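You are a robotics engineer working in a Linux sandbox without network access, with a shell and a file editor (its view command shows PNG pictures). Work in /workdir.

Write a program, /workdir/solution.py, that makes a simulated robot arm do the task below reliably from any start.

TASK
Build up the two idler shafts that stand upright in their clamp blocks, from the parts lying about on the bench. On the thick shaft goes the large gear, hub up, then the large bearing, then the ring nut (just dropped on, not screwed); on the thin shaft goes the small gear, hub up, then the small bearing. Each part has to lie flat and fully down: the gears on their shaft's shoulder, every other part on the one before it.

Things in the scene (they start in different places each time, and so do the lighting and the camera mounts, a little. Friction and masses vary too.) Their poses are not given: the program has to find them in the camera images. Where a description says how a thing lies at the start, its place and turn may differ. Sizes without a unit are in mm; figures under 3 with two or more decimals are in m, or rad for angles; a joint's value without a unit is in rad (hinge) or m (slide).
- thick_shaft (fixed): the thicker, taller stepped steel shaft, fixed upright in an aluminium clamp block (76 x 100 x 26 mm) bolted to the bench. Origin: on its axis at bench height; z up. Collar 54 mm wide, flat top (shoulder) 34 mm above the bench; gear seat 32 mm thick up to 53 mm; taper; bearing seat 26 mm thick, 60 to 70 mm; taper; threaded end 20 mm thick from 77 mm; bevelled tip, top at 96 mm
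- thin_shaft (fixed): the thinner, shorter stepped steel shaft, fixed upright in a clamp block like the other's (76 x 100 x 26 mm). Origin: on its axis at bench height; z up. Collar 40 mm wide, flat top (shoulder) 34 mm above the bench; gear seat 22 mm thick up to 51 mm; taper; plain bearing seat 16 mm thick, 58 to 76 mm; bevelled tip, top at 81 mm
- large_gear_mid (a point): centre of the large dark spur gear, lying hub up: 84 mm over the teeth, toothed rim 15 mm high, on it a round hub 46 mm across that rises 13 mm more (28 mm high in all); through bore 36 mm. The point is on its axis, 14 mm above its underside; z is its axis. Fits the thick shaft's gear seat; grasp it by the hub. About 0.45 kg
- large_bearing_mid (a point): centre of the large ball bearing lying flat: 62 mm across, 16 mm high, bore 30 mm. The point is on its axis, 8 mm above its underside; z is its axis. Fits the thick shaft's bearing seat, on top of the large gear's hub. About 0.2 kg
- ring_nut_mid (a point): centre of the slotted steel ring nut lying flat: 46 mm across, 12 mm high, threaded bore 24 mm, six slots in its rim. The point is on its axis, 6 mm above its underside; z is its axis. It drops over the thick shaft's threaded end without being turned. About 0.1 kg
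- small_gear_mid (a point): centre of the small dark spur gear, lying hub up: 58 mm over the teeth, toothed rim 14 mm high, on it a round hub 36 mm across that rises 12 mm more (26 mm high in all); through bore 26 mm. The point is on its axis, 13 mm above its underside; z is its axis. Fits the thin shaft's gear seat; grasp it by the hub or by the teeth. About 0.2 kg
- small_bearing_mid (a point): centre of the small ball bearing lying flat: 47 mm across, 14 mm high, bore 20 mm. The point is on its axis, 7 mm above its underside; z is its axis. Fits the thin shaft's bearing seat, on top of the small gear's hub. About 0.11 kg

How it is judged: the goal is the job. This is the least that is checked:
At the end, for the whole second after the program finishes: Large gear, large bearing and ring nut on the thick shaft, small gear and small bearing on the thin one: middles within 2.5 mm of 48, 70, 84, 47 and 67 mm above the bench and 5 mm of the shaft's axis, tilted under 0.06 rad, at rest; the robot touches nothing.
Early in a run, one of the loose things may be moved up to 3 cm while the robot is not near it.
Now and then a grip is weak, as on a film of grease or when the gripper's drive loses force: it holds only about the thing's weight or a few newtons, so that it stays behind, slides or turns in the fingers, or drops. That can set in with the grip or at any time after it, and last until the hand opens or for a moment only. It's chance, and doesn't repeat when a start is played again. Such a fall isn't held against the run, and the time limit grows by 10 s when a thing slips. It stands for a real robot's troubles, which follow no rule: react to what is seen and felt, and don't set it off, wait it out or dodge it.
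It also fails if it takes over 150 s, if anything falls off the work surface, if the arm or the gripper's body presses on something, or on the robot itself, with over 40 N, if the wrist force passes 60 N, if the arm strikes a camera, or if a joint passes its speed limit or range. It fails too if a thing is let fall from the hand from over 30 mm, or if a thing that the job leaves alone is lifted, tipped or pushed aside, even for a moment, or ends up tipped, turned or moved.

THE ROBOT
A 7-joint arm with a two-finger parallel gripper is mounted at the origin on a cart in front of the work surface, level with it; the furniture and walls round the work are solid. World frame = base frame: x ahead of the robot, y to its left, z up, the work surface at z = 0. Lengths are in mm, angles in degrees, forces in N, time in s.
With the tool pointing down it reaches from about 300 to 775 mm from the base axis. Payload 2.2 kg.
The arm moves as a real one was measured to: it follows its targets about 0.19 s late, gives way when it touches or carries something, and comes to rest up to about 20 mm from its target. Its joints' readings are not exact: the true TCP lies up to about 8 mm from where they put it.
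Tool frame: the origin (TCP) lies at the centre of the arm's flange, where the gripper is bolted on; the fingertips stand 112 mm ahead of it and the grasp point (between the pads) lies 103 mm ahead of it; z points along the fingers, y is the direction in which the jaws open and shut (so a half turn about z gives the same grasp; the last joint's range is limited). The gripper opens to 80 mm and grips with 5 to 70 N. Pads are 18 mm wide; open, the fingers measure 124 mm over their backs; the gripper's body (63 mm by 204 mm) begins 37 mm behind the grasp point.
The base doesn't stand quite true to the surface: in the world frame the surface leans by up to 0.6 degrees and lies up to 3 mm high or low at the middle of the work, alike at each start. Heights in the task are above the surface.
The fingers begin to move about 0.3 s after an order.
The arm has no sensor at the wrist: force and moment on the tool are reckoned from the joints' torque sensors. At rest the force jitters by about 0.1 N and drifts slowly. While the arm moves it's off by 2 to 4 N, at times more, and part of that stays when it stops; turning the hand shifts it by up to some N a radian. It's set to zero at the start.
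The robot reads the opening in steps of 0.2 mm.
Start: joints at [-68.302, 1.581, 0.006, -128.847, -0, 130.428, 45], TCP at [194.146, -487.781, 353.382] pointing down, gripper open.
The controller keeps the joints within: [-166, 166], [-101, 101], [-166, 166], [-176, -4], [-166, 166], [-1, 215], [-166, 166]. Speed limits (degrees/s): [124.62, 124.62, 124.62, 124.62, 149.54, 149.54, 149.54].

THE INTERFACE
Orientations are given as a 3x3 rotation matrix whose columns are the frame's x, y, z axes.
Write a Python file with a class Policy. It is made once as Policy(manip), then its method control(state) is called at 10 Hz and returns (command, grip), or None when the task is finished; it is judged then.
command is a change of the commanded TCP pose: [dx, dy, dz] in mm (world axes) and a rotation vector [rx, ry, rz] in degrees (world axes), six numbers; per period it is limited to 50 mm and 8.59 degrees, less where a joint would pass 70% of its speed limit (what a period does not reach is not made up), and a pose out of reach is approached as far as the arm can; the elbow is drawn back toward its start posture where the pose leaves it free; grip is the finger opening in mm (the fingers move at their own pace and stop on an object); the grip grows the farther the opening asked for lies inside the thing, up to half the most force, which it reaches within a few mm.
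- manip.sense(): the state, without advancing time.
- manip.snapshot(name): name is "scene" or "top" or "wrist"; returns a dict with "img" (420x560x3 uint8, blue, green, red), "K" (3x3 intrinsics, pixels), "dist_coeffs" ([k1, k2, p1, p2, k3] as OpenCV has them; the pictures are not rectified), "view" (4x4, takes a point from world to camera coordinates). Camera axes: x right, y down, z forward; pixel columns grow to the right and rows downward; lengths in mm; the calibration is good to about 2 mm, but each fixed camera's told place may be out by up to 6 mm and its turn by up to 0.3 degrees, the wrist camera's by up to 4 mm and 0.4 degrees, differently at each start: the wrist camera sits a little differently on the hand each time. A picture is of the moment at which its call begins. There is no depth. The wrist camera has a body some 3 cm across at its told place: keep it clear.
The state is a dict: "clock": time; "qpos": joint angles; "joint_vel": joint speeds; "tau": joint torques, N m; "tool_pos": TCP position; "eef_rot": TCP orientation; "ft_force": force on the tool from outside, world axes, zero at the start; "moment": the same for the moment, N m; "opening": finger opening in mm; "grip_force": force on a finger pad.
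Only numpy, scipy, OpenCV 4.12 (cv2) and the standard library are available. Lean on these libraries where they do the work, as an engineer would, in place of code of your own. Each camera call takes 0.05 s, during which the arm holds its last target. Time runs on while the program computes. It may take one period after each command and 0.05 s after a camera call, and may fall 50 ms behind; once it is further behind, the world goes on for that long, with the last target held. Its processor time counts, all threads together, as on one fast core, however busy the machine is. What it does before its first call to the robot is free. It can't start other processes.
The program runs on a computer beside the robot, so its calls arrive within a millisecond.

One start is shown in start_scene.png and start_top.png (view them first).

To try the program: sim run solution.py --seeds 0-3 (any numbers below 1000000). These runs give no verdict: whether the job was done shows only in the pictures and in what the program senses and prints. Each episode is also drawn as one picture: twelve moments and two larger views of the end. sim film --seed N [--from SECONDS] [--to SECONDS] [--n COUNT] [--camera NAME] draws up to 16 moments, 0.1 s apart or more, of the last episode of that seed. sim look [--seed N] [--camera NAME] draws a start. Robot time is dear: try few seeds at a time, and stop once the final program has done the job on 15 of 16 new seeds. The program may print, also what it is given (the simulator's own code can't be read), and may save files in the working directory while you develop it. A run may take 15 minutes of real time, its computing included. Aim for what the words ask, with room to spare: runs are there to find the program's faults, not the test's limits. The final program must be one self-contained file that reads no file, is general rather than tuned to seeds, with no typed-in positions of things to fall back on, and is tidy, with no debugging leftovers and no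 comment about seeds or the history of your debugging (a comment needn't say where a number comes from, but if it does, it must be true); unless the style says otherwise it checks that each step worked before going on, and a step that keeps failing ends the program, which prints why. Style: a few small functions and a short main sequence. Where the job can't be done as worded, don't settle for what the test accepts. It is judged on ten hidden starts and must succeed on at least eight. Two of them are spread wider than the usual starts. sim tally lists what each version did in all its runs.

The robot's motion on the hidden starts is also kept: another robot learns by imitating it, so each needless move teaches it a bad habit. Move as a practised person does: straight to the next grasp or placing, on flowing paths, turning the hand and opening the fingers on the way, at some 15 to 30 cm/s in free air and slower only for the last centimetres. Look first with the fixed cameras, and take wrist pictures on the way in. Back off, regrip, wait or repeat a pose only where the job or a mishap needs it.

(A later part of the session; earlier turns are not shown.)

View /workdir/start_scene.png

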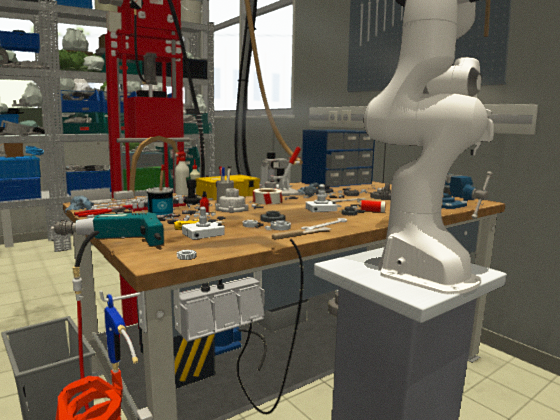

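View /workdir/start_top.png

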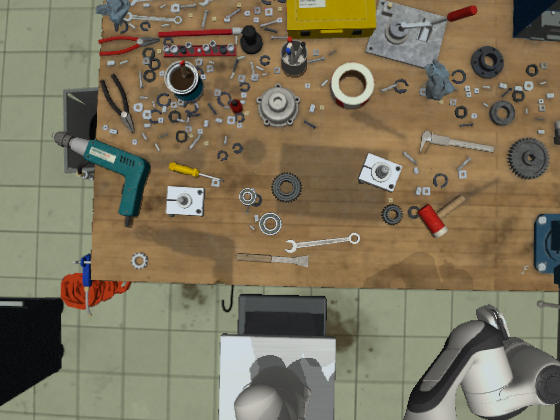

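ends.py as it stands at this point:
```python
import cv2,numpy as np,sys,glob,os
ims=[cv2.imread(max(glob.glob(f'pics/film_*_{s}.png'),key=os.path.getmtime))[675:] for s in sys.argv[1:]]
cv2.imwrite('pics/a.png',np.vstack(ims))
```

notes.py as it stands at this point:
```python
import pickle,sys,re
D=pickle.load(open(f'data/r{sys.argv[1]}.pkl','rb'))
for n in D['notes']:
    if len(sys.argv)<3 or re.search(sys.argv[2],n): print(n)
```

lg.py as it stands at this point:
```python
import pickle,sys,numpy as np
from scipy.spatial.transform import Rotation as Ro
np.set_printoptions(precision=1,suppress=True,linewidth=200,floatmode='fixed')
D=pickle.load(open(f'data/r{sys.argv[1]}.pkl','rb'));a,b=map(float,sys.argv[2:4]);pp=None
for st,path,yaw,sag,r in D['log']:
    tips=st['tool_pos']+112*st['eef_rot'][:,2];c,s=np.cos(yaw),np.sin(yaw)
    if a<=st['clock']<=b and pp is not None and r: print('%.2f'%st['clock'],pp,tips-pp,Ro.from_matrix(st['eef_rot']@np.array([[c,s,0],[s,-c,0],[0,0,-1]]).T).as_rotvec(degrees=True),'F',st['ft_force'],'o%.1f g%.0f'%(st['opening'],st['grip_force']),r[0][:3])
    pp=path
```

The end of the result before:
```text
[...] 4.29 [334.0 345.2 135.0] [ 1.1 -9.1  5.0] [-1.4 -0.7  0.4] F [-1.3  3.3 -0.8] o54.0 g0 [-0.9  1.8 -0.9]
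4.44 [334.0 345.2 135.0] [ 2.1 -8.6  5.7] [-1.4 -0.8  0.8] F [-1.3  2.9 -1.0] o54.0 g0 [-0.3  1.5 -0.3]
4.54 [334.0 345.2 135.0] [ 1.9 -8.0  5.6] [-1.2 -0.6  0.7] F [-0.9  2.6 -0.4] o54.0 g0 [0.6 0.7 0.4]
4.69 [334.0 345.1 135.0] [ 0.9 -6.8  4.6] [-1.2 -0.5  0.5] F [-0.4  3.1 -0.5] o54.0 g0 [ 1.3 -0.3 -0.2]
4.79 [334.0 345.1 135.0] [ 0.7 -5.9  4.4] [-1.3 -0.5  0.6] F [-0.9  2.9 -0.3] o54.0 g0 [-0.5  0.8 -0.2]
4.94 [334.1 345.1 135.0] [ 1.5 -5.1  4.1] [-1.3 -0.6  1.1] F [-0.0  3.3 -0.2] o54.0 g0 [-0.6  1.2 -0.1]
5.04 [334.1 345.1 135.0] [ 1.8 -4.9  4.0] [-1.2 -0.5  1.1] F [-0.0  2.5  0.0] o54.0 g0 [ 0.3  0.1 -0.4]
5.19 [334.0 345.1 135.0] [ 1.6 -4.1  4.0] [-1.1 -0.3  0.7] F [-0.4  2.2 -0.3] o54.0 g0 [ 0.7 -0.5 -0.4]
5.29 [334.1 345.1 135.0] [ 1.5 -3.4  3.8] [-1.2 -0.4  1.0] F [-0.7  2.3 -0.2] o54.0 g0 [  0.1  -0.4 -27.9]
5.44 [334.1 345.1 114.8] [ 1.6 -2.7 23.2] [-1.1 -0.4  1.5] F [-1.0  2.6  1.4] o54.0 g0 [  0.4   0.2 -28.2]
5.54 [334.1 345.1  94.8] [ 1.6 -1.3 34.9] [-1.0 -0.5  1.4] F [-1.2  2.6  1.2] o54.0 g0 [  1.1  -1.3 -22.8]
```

```bash
cd /workdir && md5sum solution.py; sim run solution.py --seeds 120-123 | grep -v drawn | sed 's/(forces smoothed.*limit)//'; python3 ends.py 120 121 122 123
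```

View /workdir/pics/a.png

```text
5524d91314b26f30244af8533c45733c  solution.py
seed 120: ran (34.64 s, 0.29 s of it while the program computed)
  peaks : {'wrist_N': 8.58, 'joint_speed': 0.51}
seed 121: ran (35.93 s, 0.28 s of it while the program computed)
  peaks : {'wrist_N': 7.14, 'joint_speed': 0.53}
  printed:
    28.4 s, ring nut: it slipped from the fingers
seed 122: ran (36.38 s, 0.23 s of it while the program computed)
  peaks : {'wrist_N': 7.77, 'joint_speed': 0.51}
seed 123: ran (37.37 s, 0.27 s of it while the program computed)
  peaks : {'wrist_N': 9.65, 'joint_speed': 0.5}
4 run
```

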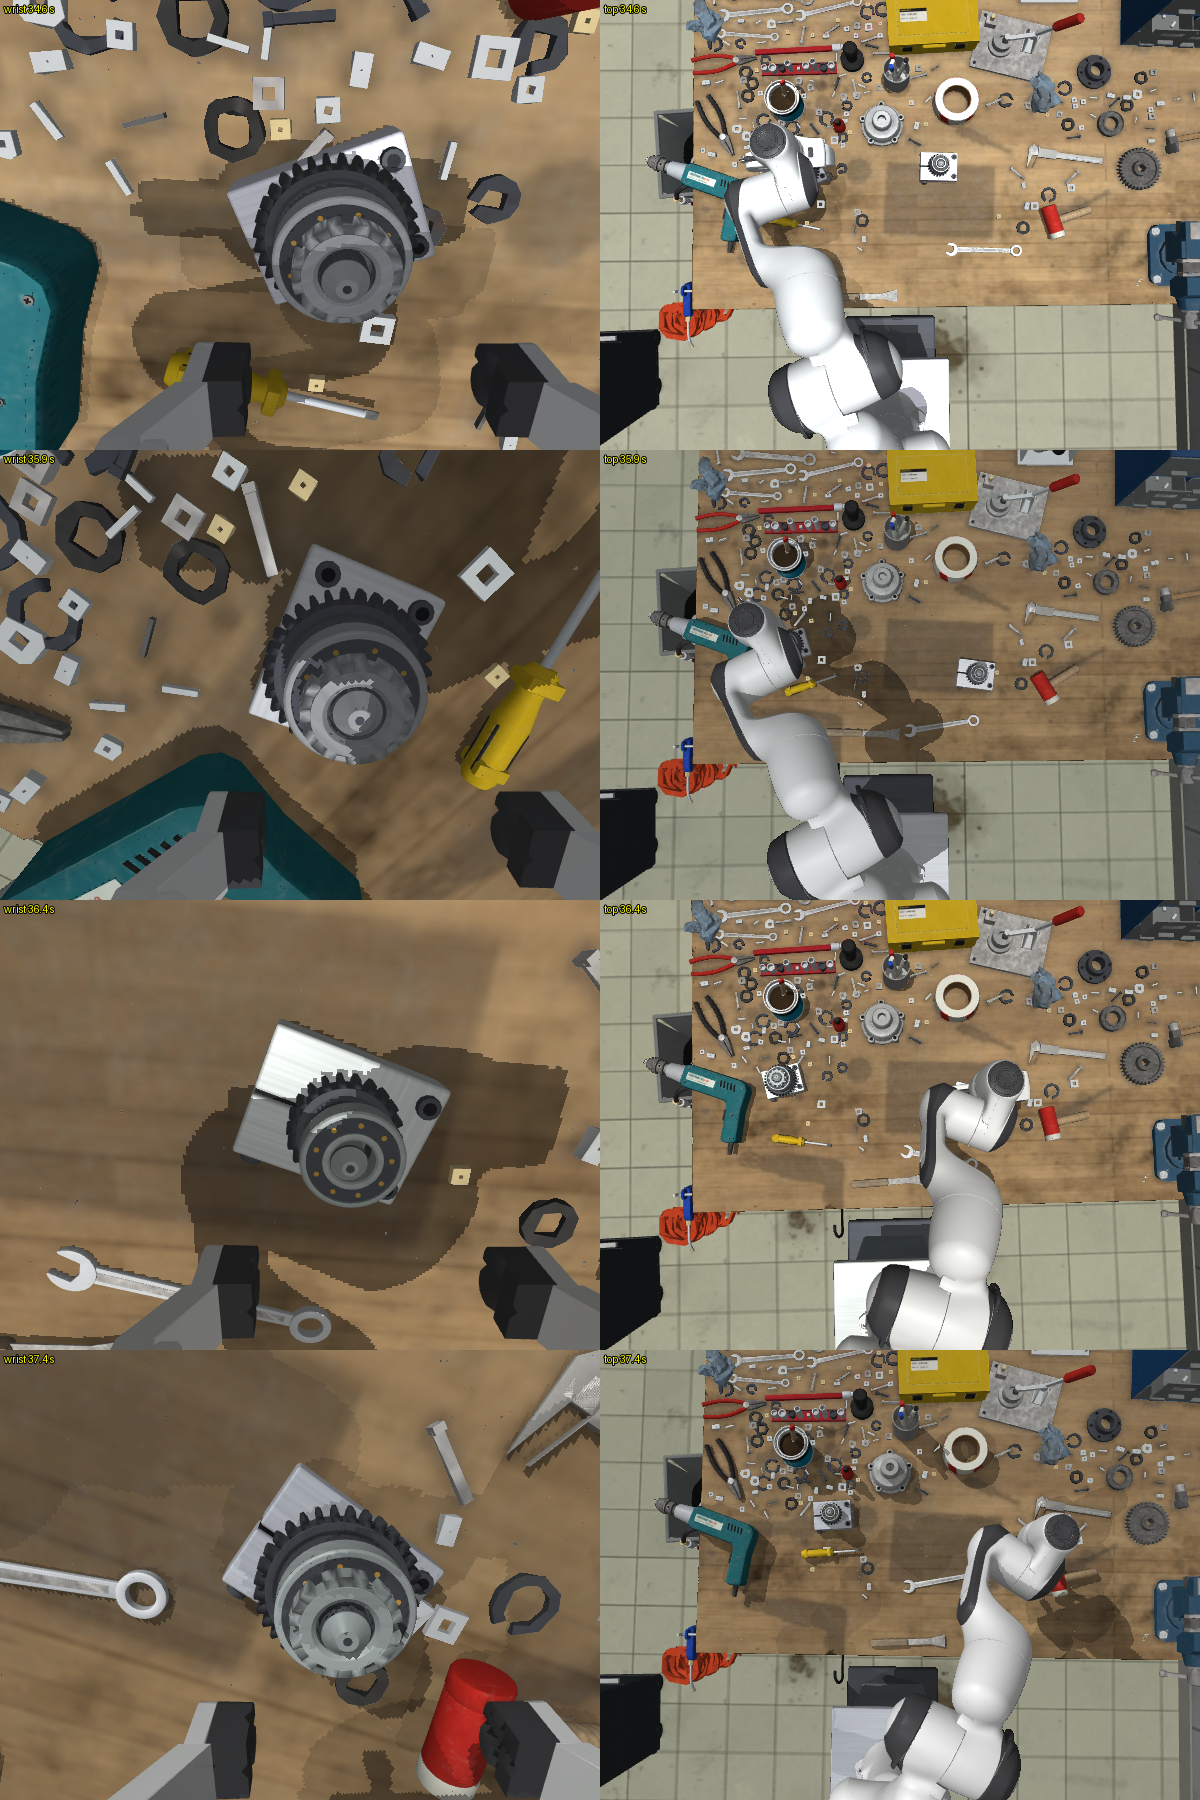

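```bash
cd /workdir && sim run solution.py --seeds 121 | grep -v drawn| sed 's/(forces smoothed.*limit)//'; sim run solution.py --seeds 113 | grep -v drawn| sed 's/(forces smoothed.*limit)//'; python3 notes.py 537766 | awk '$1>29.5 && $1<34'; python3 lg.py 537766 30.2 31.5;  python3 notes.py 530007 | awk '$1>52 && $1<54.5'; python3 lg.py 530007 52.5 53.8; sim tally | tail -5
```

```text
seed 121: ran (33.77 s, 0.27 s of it while the program computed)
  peaks : {'wrist_N': 7.17, 'joint_speed': 0.52}
1 run
seed 113: ran (34.19 s, 0.39 s of it while the program computed)
  peaks : {'wrist_N': 8.81, 'joint_speed': 0.54}
1 run
29.62 look_at_part ring nut [655.7 -64.9   0.1]  0.76
29.87 look_at_part ring nut [656.4 -64.8   0. ]  0.66
30.37 > grasp
30.97 grasped 45.85 [ -0.2   0.  113.4] tipz 1.4 yaw 60
30.97 > carry
31.27 > recover
31.27 > reach_for
31.42 look_at_part ring nut [661.4 -66.5  -0.1]  0.71
31.67 look_at_part ring nut [661.1 -66.7  -0.1]  0.75
31.92 look_at_part ring nut [661.3 -66.8  -0.1]  0.71
32.17 look_at_part ring nut [661.1 -66.7  -0.2]  0.70
32.47 > grasp
33.07 grasped 44.27 [  0.2  -0.  115.7] tipz 3.5 yaw 64
33.07 > carry
33.92 look_in_hand ring nut [  0.7  -0.4 116.3] tilt 0.4 0.61
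30.27 [656.4 -64.8   3.7] [ 2.9 -3.3  6.7] [-0.9 -0.1  1.2] F [7.0 2.3 0.1] o64.0 g0 [-3.3 -0.9  1.6]
30.37 [656.4 -64.8   3.3] [ 3.3 -3.0  3.2] [-0.9 -0.3  1.2] F [ 6.5  2.5 -1.0] o64.0 g0 [1.7 0.6 3.3]
30.47 [656.4 -64.8   3.1] [ 1.9 -2.9  0.4] [-0.9 -0.1  1.3] F [ 6.4  2.9 -1.7] o64.0 g0 [0.9 0.2 1.2]
30.57 [656.4 -64.8   3.0] [ 1.8 -2.9  0.1] [-0.9 -0.0  1.4] F [ 6.2  3.1 -0.9] o64.0 g0 [-1.0  0.1 -0.1]
30.67 [656.4 -64.8   3.0] [ 2.1 -2.9  0.3] [-0.9 -0.1  1.4] F [ 6.0  3.4 -1.3] o64.0 g0 [-0.8  0.0  0.2]
30.77 [656.4 -64.8   3.0] [ 2.3 -3.3  0.5] [-0.9 -0.1  1.4] F [ 6.4  3.4 -1.3] o57.9 g0 [0.2 0.3 0.5]
30.87 [656.4 -64.8   3.0] [ 2.3 -3.7  0.5] [-1.0 -0.1  1.4] F [ 6.7  3.3 -1.1] o48.4 g0 [0.1 0.3 0.1]
30.97 [656.4 -64.8   3.0] [ 2.2 -3.8  0.5] [-1.0 -0.1  1.4] F [ 5.9  3.1 -1.3] o45.9 g35 [-1.1 -0.4 24.4]
31.07 [656.4 -64.8  12.0] [ 2.3 -3.7 -8.4] [-1.0 -0.1  1.4] F [ 5.7  3.3 -2.1] o45.6 g26 [-0.8  0.0 25.3]
31.17 [656.4 -64.8  30.0] [  4.1  -3.9 -22.7] [-1.0 -0.4  1.5] F [ 5.2  2.5 -3.9] o44.3 g4 [-2.2  0.3 28.5]
31.27 [656.4 -64.8  55.0] [  7.5  -4.5 -34.1] [-1.1 -0.7 -0.5] F [ 6.0  2.0 -3.6] o38.1 g0 [-3.0 -0.0 -6.2]
31.37 [656.4 -64.8  71.0] [ 10.6  -5.5 -25.8] [-1.2 -0.7 -2.2] F [ 5.4  0.9 -0.5] o34.5 g0 [ -1.8   1.1 -14.8]
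52.12 look_at_part ring nut [571.2 -57.7  -0. ]  0.62
52.38 look_at_part ring nut [571.4 -57.6  -0.2]  0.64
52.67 > grasp
53.27 grasped 44.72 [ -0.1   0.  114.9] tipz 2.7 yaw 34
53.27 > carry
53.58 > recover
53.58 > reach_for
53.73 look_at_part ring nut [573.1 -59.   -0. ]  0.63
53.98 look_at_part ring nut [572.8 -58.8  -0. ]  0.64
54.23 look_at_part ring nut [573.2 -58.9  -0. ]  0.66
54.48 look_at_part ring nut [573.1 -58.6  -0.1]  0.62
52.58 [571.3 -57.6   3.1] [ 1.5 -4.0  7.2] [-0.7  0.0  1.6] F [6.4 3.0 0.8] o64.0 g0 [-1.2 -2.9 -5.5]
52.67 [571.3 -57.6   2.9] [ 2.7 -1.2  3.3] [-0.7 -0.0  1.8] F [6.3 3.1 0.4] o64.0 g0 [-1.2 -1.2  1.1]
52.77 [571.4 -57.6   2.8] [ 2.6 -0.5  1.6] [-0.7  0.1  1.8] F [7.1 3.5 0.7] o64.0 g0 [-0.4  1.0  1.8]
52.88 [571.4 -57.6   2.8] [ 2.0 -1.9  0.5] [-0.7  0.2  1.7] F [6.5 4.0 0.4] o64.0 g0 [0.5 1.1 0.5]
52.98 [571.4 -57.6   2.8] [ 2.1 -3.5  0.6] [-0.8  0.1  1.6] F [6.9 3.2 0.1] o64.0 g0 [ 0.2  0.8 -0.3]
53.08 [571.4 -57.6   2.8] [ 2.5 -4.3  0.7] [-0.9 -0.0  1.6] F [6.9 3.0 0.1] o57.9 g0 [ 0.2 -0.3 -0.1]
53.17 [571.4 -57.6   2.8] [ 2.6 -3.7  0.7] [-0.9 -0.0  1.6] F [7.6 3.2 0.1] o48.4 g0 [ 0.1 -1.2  0.1]
53.27 [571.4 -57.6   2.8] [ 2.7 -3.0  0.8] [-0.9 -0.0  1.7] F [ 7.3  3.2 -0.1] o44.7 g35 [-2.9 -0.8 26.0]
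53.38 [571.4 -57.6  11.8] [ 2.8 -3.0 -8.2] [-0.9 -0.0  1.7] F [ 7.1  3.4 -1.1] o44.0 g20 [-2.0 -0.4 26.4]
53.48 [571.4 -57.6  29.8] [  4.1  -3.3 -23.8] [-1.0 -0.2  1.7] F [ 7.1  3.4 -2.6] o44.0 g5 [-2.3 -0.1 30.4]
53.58 [571.4 -57.6  54.8] [  6.8  -4.3 -36.8] [-1.0 -0.3  1.4] F [ 6.5  3.3 -2.7] o38.8 g0 [-3.2  2.3 -5.3]
53.67 [571.4 -57.6  70.8] [ 10.5  -6.1 -29.0] [-1.1 -0.2  1.3] F [ 6.3  2.6 -0.2] o34.5 g0 [ -2.7   1.2 -15.6]
version 19, dev.py: 1 runs, on seeds 114; peak wrist force 14 N, highest fall 0 mm, largest shift of a thing to be left alone 0 mm
version 20, dev.py: 1 runs, on seeds 114; peak wrist force 12 N, highest fall 0 mm, largest shift of a thing to be left alone 0 mm
version 21, dev.py: 1 runs, on seeds 114; peak wrist force 7 N, highest fall 0 mm, largest shift of a thing to be left alone 0 mm
version 22, dev.py: 1 runs, on seeds 114; peak wrist force 4 N, highest fall 0 mm, largest shift of a thing to be left alone 0 mm
version 23, solution.py as it stands: 6 runs, on seeds 113,120-123; peak wrist force 10 N, highest fall 0 mm, largest shift of a thing to be left alone 0 mm
```

```bash
cd /workdir && sim run solution.py --seeds 124-127 | grep -v drawn | sed 's/(forces smoothed.*limit)//'; python3 ends.py 124 125 126 127
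```

View /workdir/pics/a.png

```text
seed 124: ran (35.42 s, 0.32 s of it while the program computed)
  peaks : {'wrist_N': 9.08, 'joint_speed': 0.54}
seed 125: ran (37.34 s, 0.34 s of it while the program computed)
  peaks : {'wrist_N': 8.5, 'joint_speed': 0.51}
  printed:
    11.0 s, small gear: it slipped from the fingers
seed 126: ran (36.22 s, 0.47 s of it while the program computed)
  peaks : {'wrist_N': 9.16, 'joint_speed': 0.54}
seed 127: ran (37.64 s, 0.29 s of it while the program computed)
  peaks : {'wrist_N': 8.02, 'joint_speed': 0.5}
4 run
```

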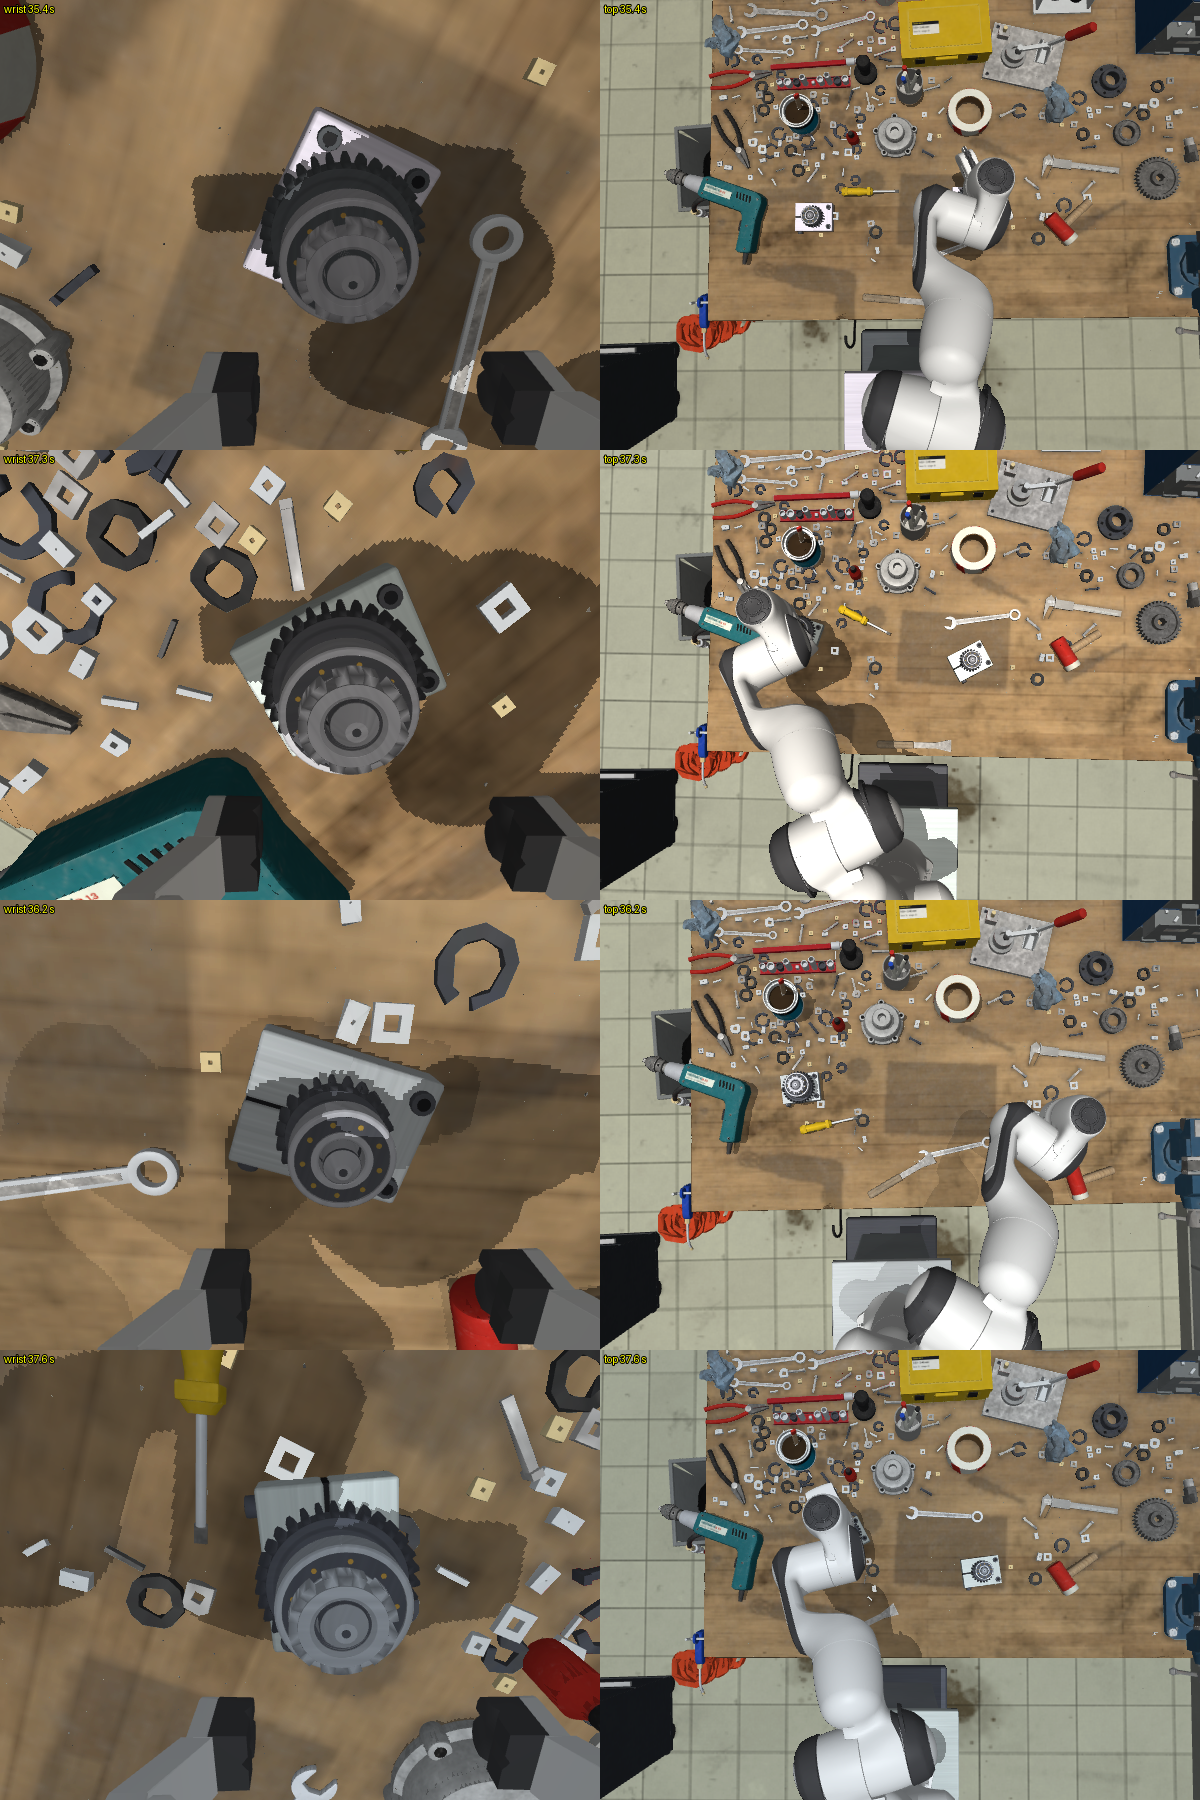

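```bash
cd /workdir && sim run solution.py --seeds 128-131 | grep -v drawn | sed 's/(forces smoothed.*limit)//'; python3 ends.py 128 129 130 131
```

View /workdir/pics/a.png

```text
seed 128: ran (35.78 s, 0.28 s of it while the program computed)
  peaks : {'wrist_N': 10.3, 'joint_speed': 0.52}
  printed:
    16.7 s, large gear: it slipped from the fingers
seed 129: ran (34.95 s, 0.3 s of it while the program computed)
  peaks : {'wrist_N': 8.45, 'joint_speed': 0.49}
seed 130: ran (33.2 s, 0.2 s of it while the program computed)
  peaks : {'wrist_N': 8.1, 'joint_speed': 0.49}
seed 131: ran (35.15 s, 0.2 s of it while the program computed)
  peaks : {'wrist_N': 8.6, 'joint_speed': 0.46}
4 run
```

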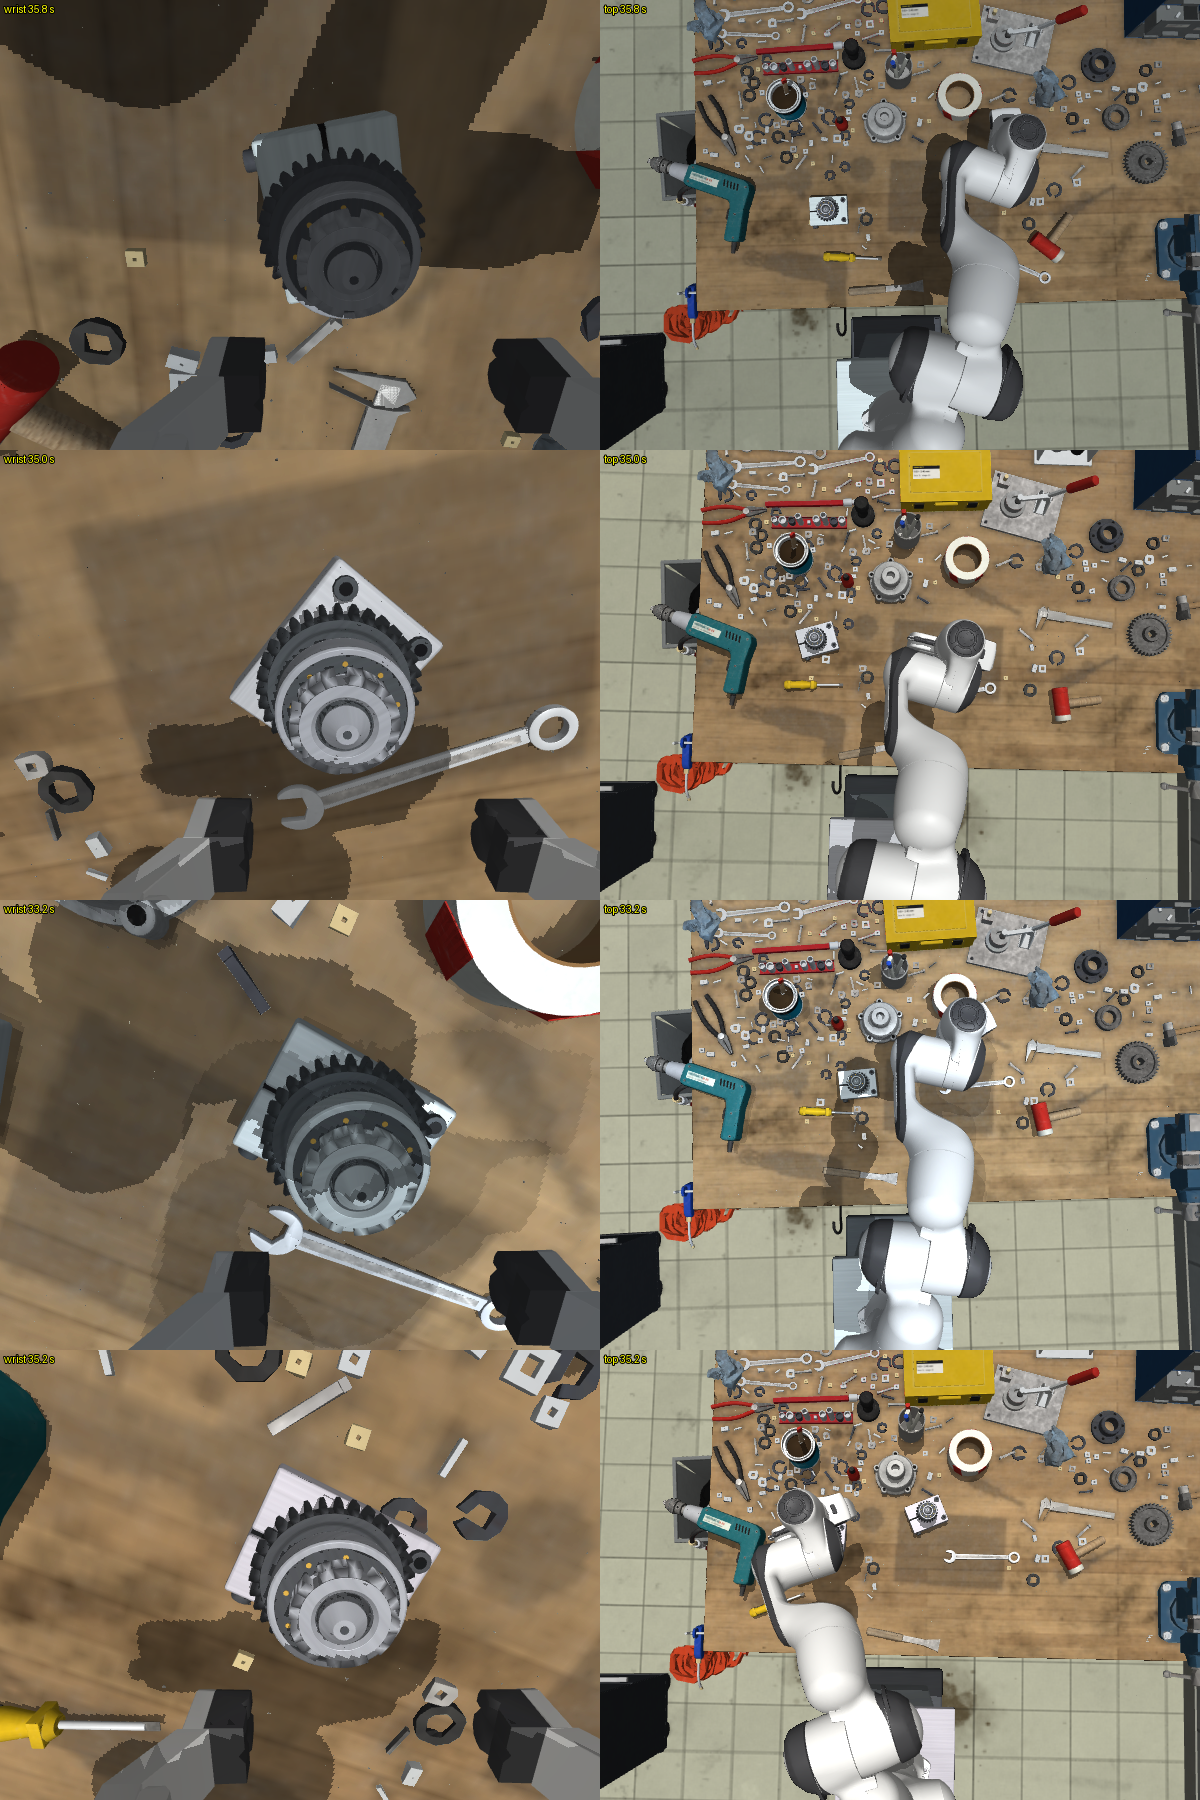

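```bash
cd /workdir && sim run solution.py --seeds 132-135 | grep -v drawn | sed 's/(forces smoothed.*limit)//'; python3 ends.py 132 133 134 135; sim tally | tail -14; md5sum solution.py; awk 'length>120' solution.py; grep -n -i -e seed -e debug -e 'open(' -e 'print(' solution.py; wc -l solution.py
```

View /workdir/pics/a.png

```text
seed 132: ran (38.59 s, 0.39 s of it while the program computed)
  peaks : {'wrist_N': 8.13, 'joint_speed': 0.45}
seed 133: ran (34.84 s, 0.29 s of it while the program computed)
  peaks : {'wrist_N': 8.52, 'joint_speed': 0.51}
seed 134: ran (36.97 s, 0.32 s of it while the program computed)
  peaks : {'wrist_N': 6.91, 'joint_speed': 0.52}
  printed:
    5.1 s, small gear: it slipped from the fingers
seed 135: ran (37.13 s, 0.28 s of it while the program computed)
  peaks : {'wrist_N': 10.62, 'joint_speed': 0.47}
  printed:
    22.7 s, large bearing: it slipped from the fingers
4 run
versions 1-11: 65 runs
version 12, dev.py: 1 runs, on seeds 10; peak wrist force 8 N, highest fall 20 mm, largest shift of a thing to be left alone 0 mm
version 13, dev.py: 1 runs, on seeds 10; peak wrist force 9 N, highest fall 21 mm, largest shift of a thing to be left alone 0 mm
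version 14, solution.py: 4 runs, on seeds 100-103; peak wrist force 9 N, highest fall 47 mm, largest shift of a thing to be left alone 0 mm
version 15, dev.py: 1 runs, on seeds 100; peak wrist force 9 N, highest fall 0 mm, largest shift of a thing to be left alone 0 mm
version 16, solution.py: 4 runs, on seeds 104-107; peak wrist force 28 N, highest fall 0 mm, largest shift of a thing to be left alone 0 mm
version 17, dev.py: 1 runs, on seeds 106; peak wrist force 28 N, highest fall 0 mm, largest shift of a thing to be left alone 0 mm
version 18, solution.py: 9 runs, on seeds 106,110-117; peak wrist force 20 N, highest fall 0 mm, largest shift of a thing to be left alone 0 mm
version 19, dev.py: 1 runs, on seeds 114; peak wrist force 14 N, highest fall 0 mm, largest shift of a thing to be left alone 0 mm
version 20, dev.py: 1 runs, on seeds 114; peak wrist force 12 N, highest fall 0 mm, largest shift of a thing to be left alone 0 mm
version 21, dev.py: 1 runs, on seeds 114; peak wrist force 7 N, highest fall 0 mm, largest shift of a thing to be left alone 0 mm
version 22, dev.py: 1 runs, on seeds 114; peak wrist force 4 N, highest fall 0 mm, largest shift of a thing to be left alone 0 mm
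version 23, solution.py as it stands: 18 runs, on seeds 113,120-135; peak wrist force 11 N, highest fall 0 mm, largest shift of a thing to be left alone 0 mm
5524d91314b26f30244af8533c45733c  solution.py
904:            print(f"{arm.clock:.1f} s, {part.name}: {mishap}")
937:            print("Stopped:", reason)
938 solution.py
```

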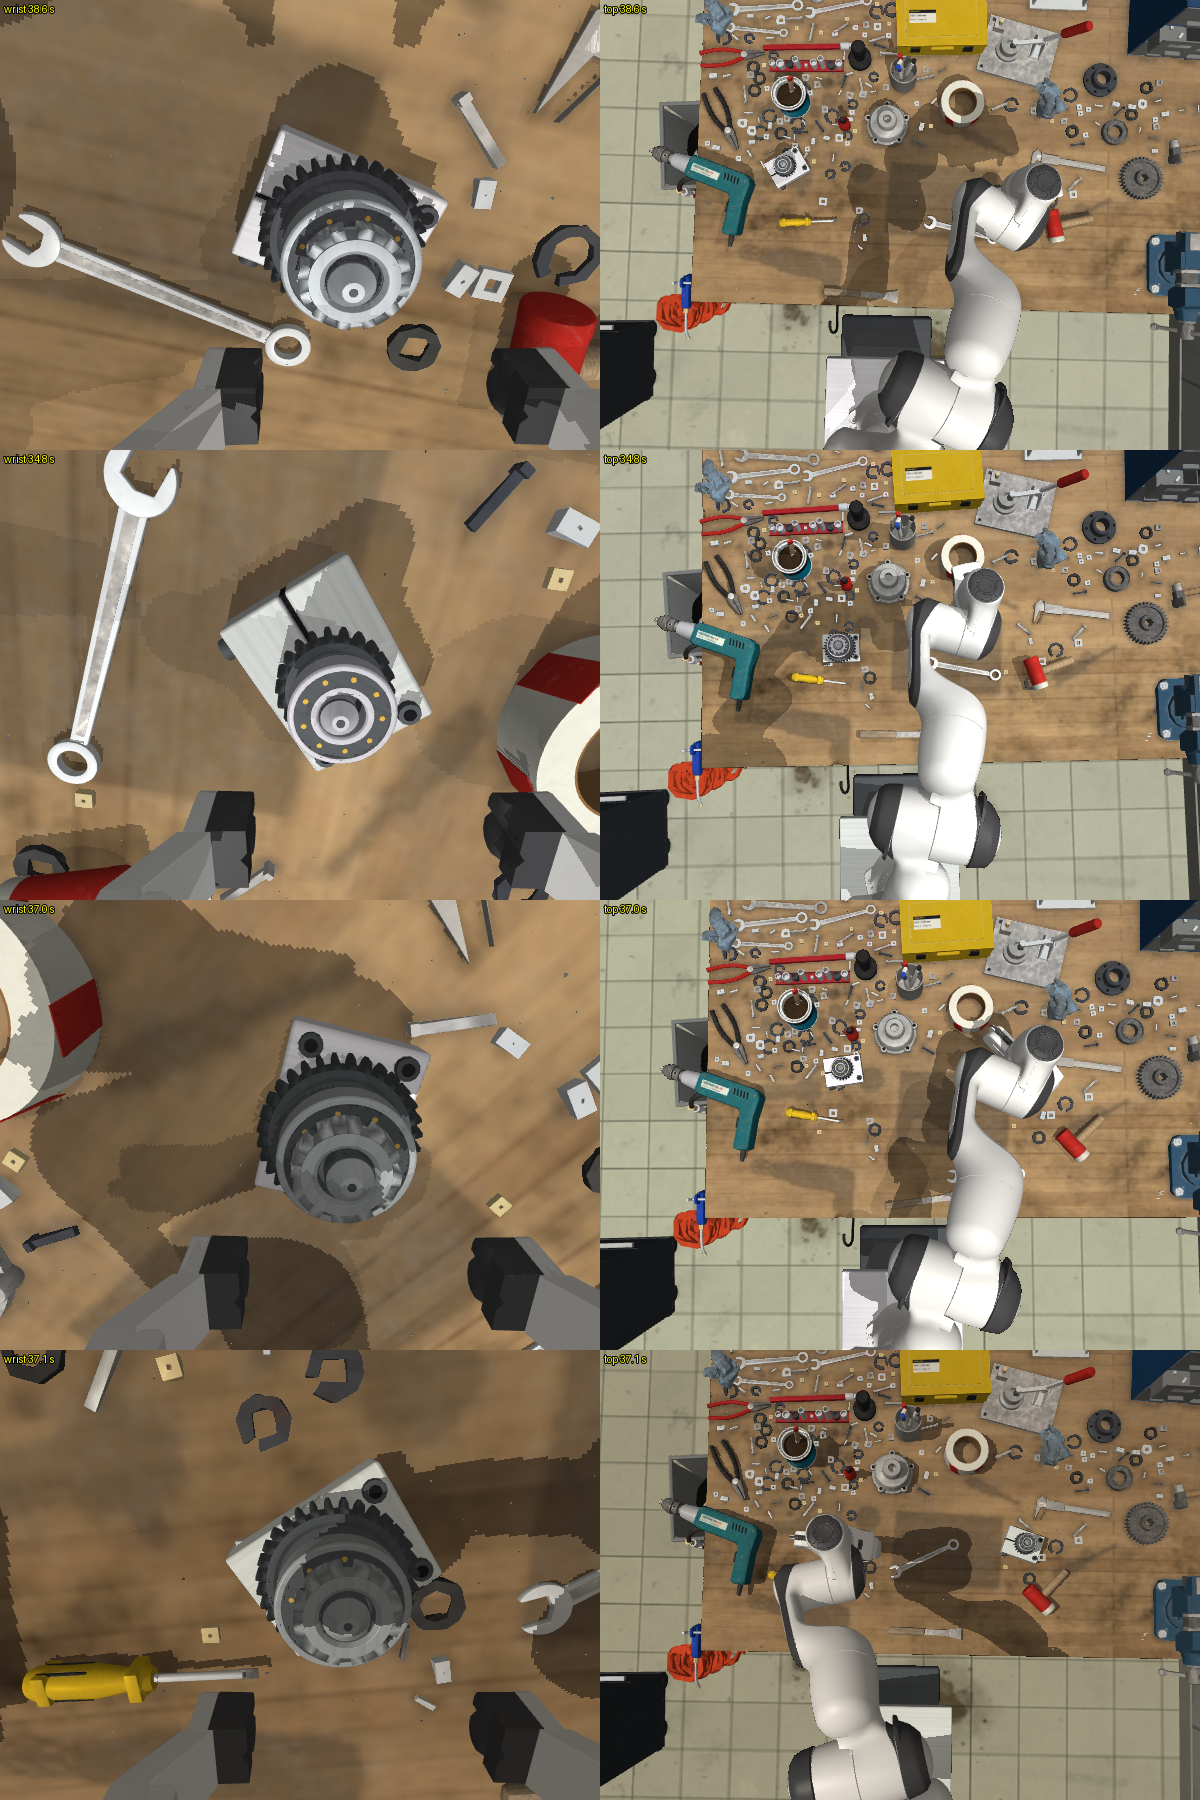

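```bash
cd /workdir && sim film --seed 103 --from 17.6 --to 19.1 --n 16 --camera wrist; sim film --seed 134 --from 4.2 --to 5.7 --n 16 --camera wrist; sim film --seed 135 --from 21.8 --to 23.3 --n 16 --camera wrist; sim film --seed 128 --from 15.8 --to 17.3 --n 16 --camera wrist; ls -t pics | head -4
```

```text
picture: /workdir/pics/part_2_103.png
picture: /workdir/pics/part_3_134.png
picture: /workdir/pics/part_4_135.png
picture: /workdir/pics/part_5_128.png
part_5_128.png
part_4_135.png
part_3_134.png
part_2_103.png
```

View /workdir/pics/part_2_103.png

View /workdir/pics/part_3_134.png

View /workdir/pics/part_5_128.png

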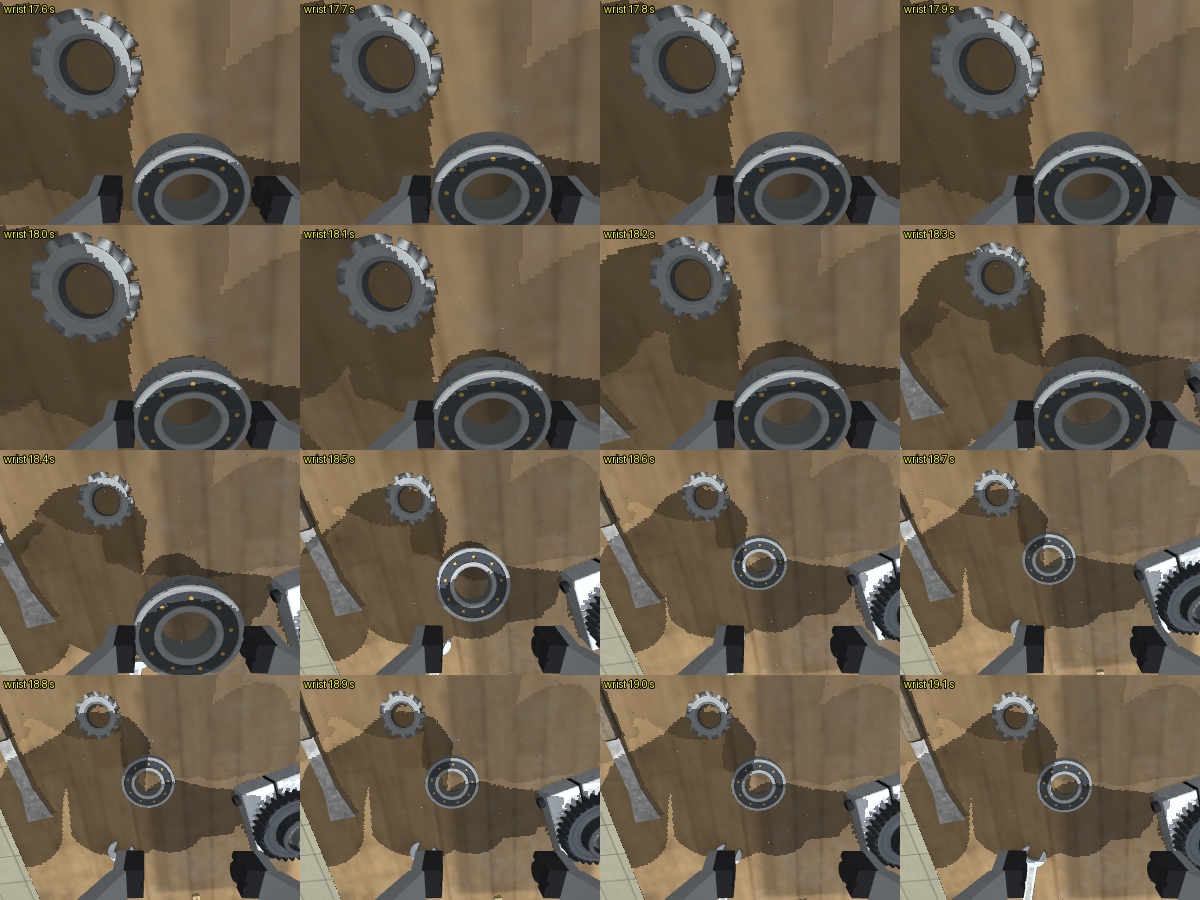

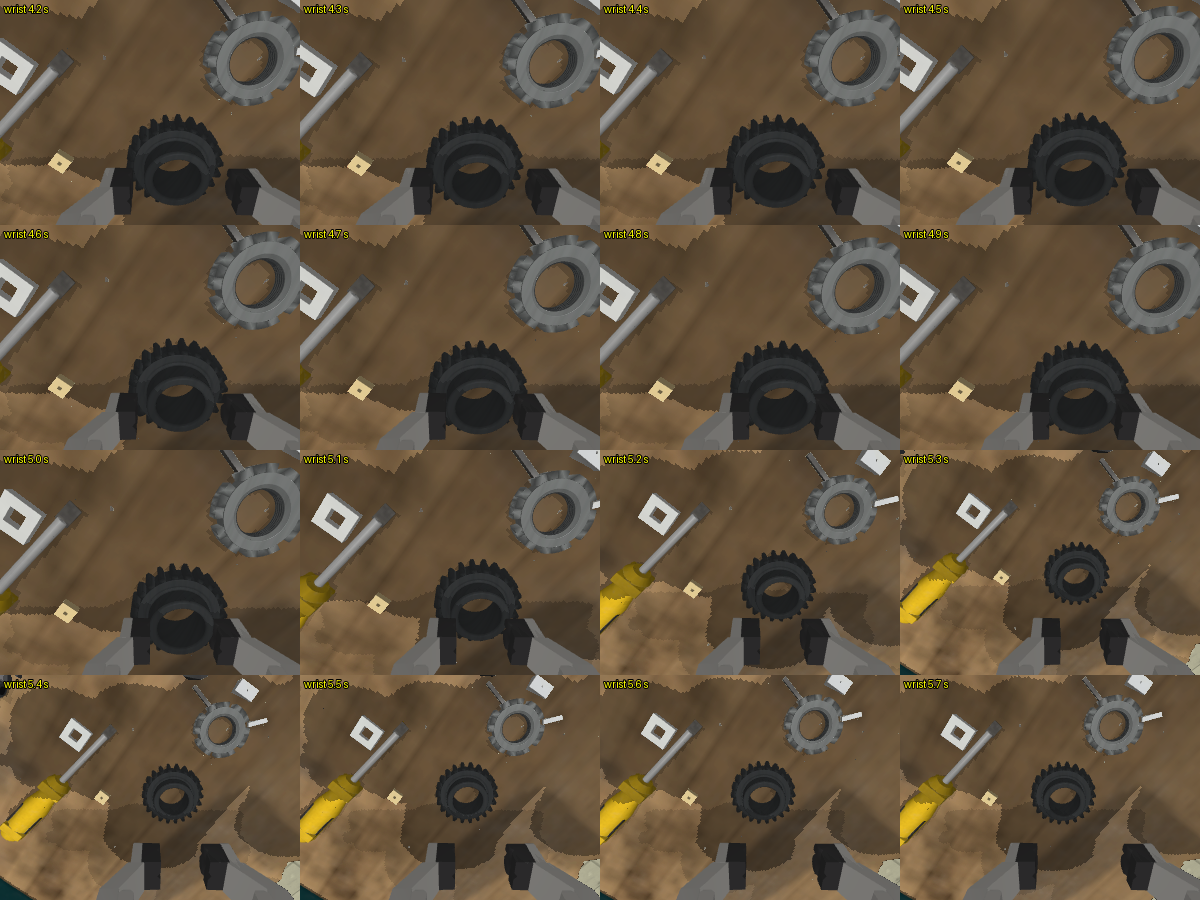

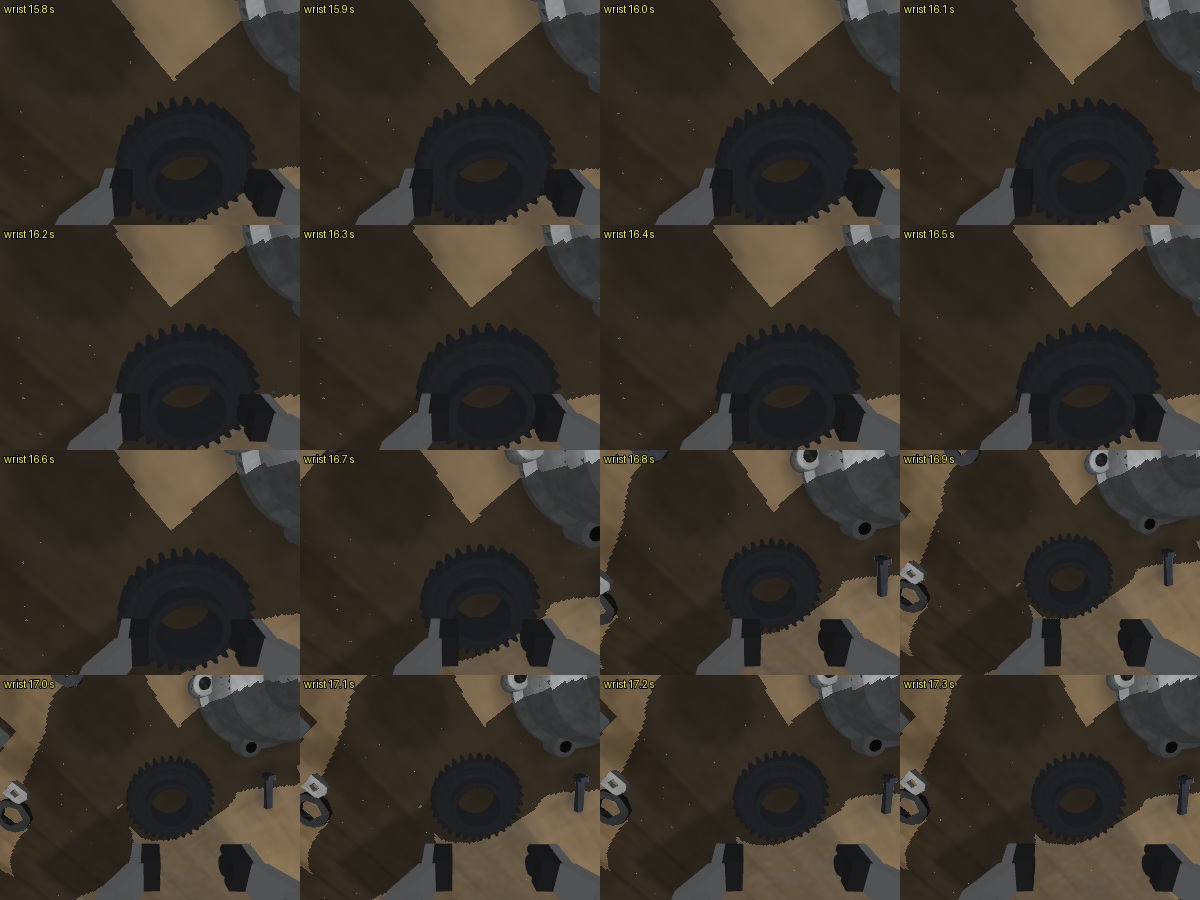

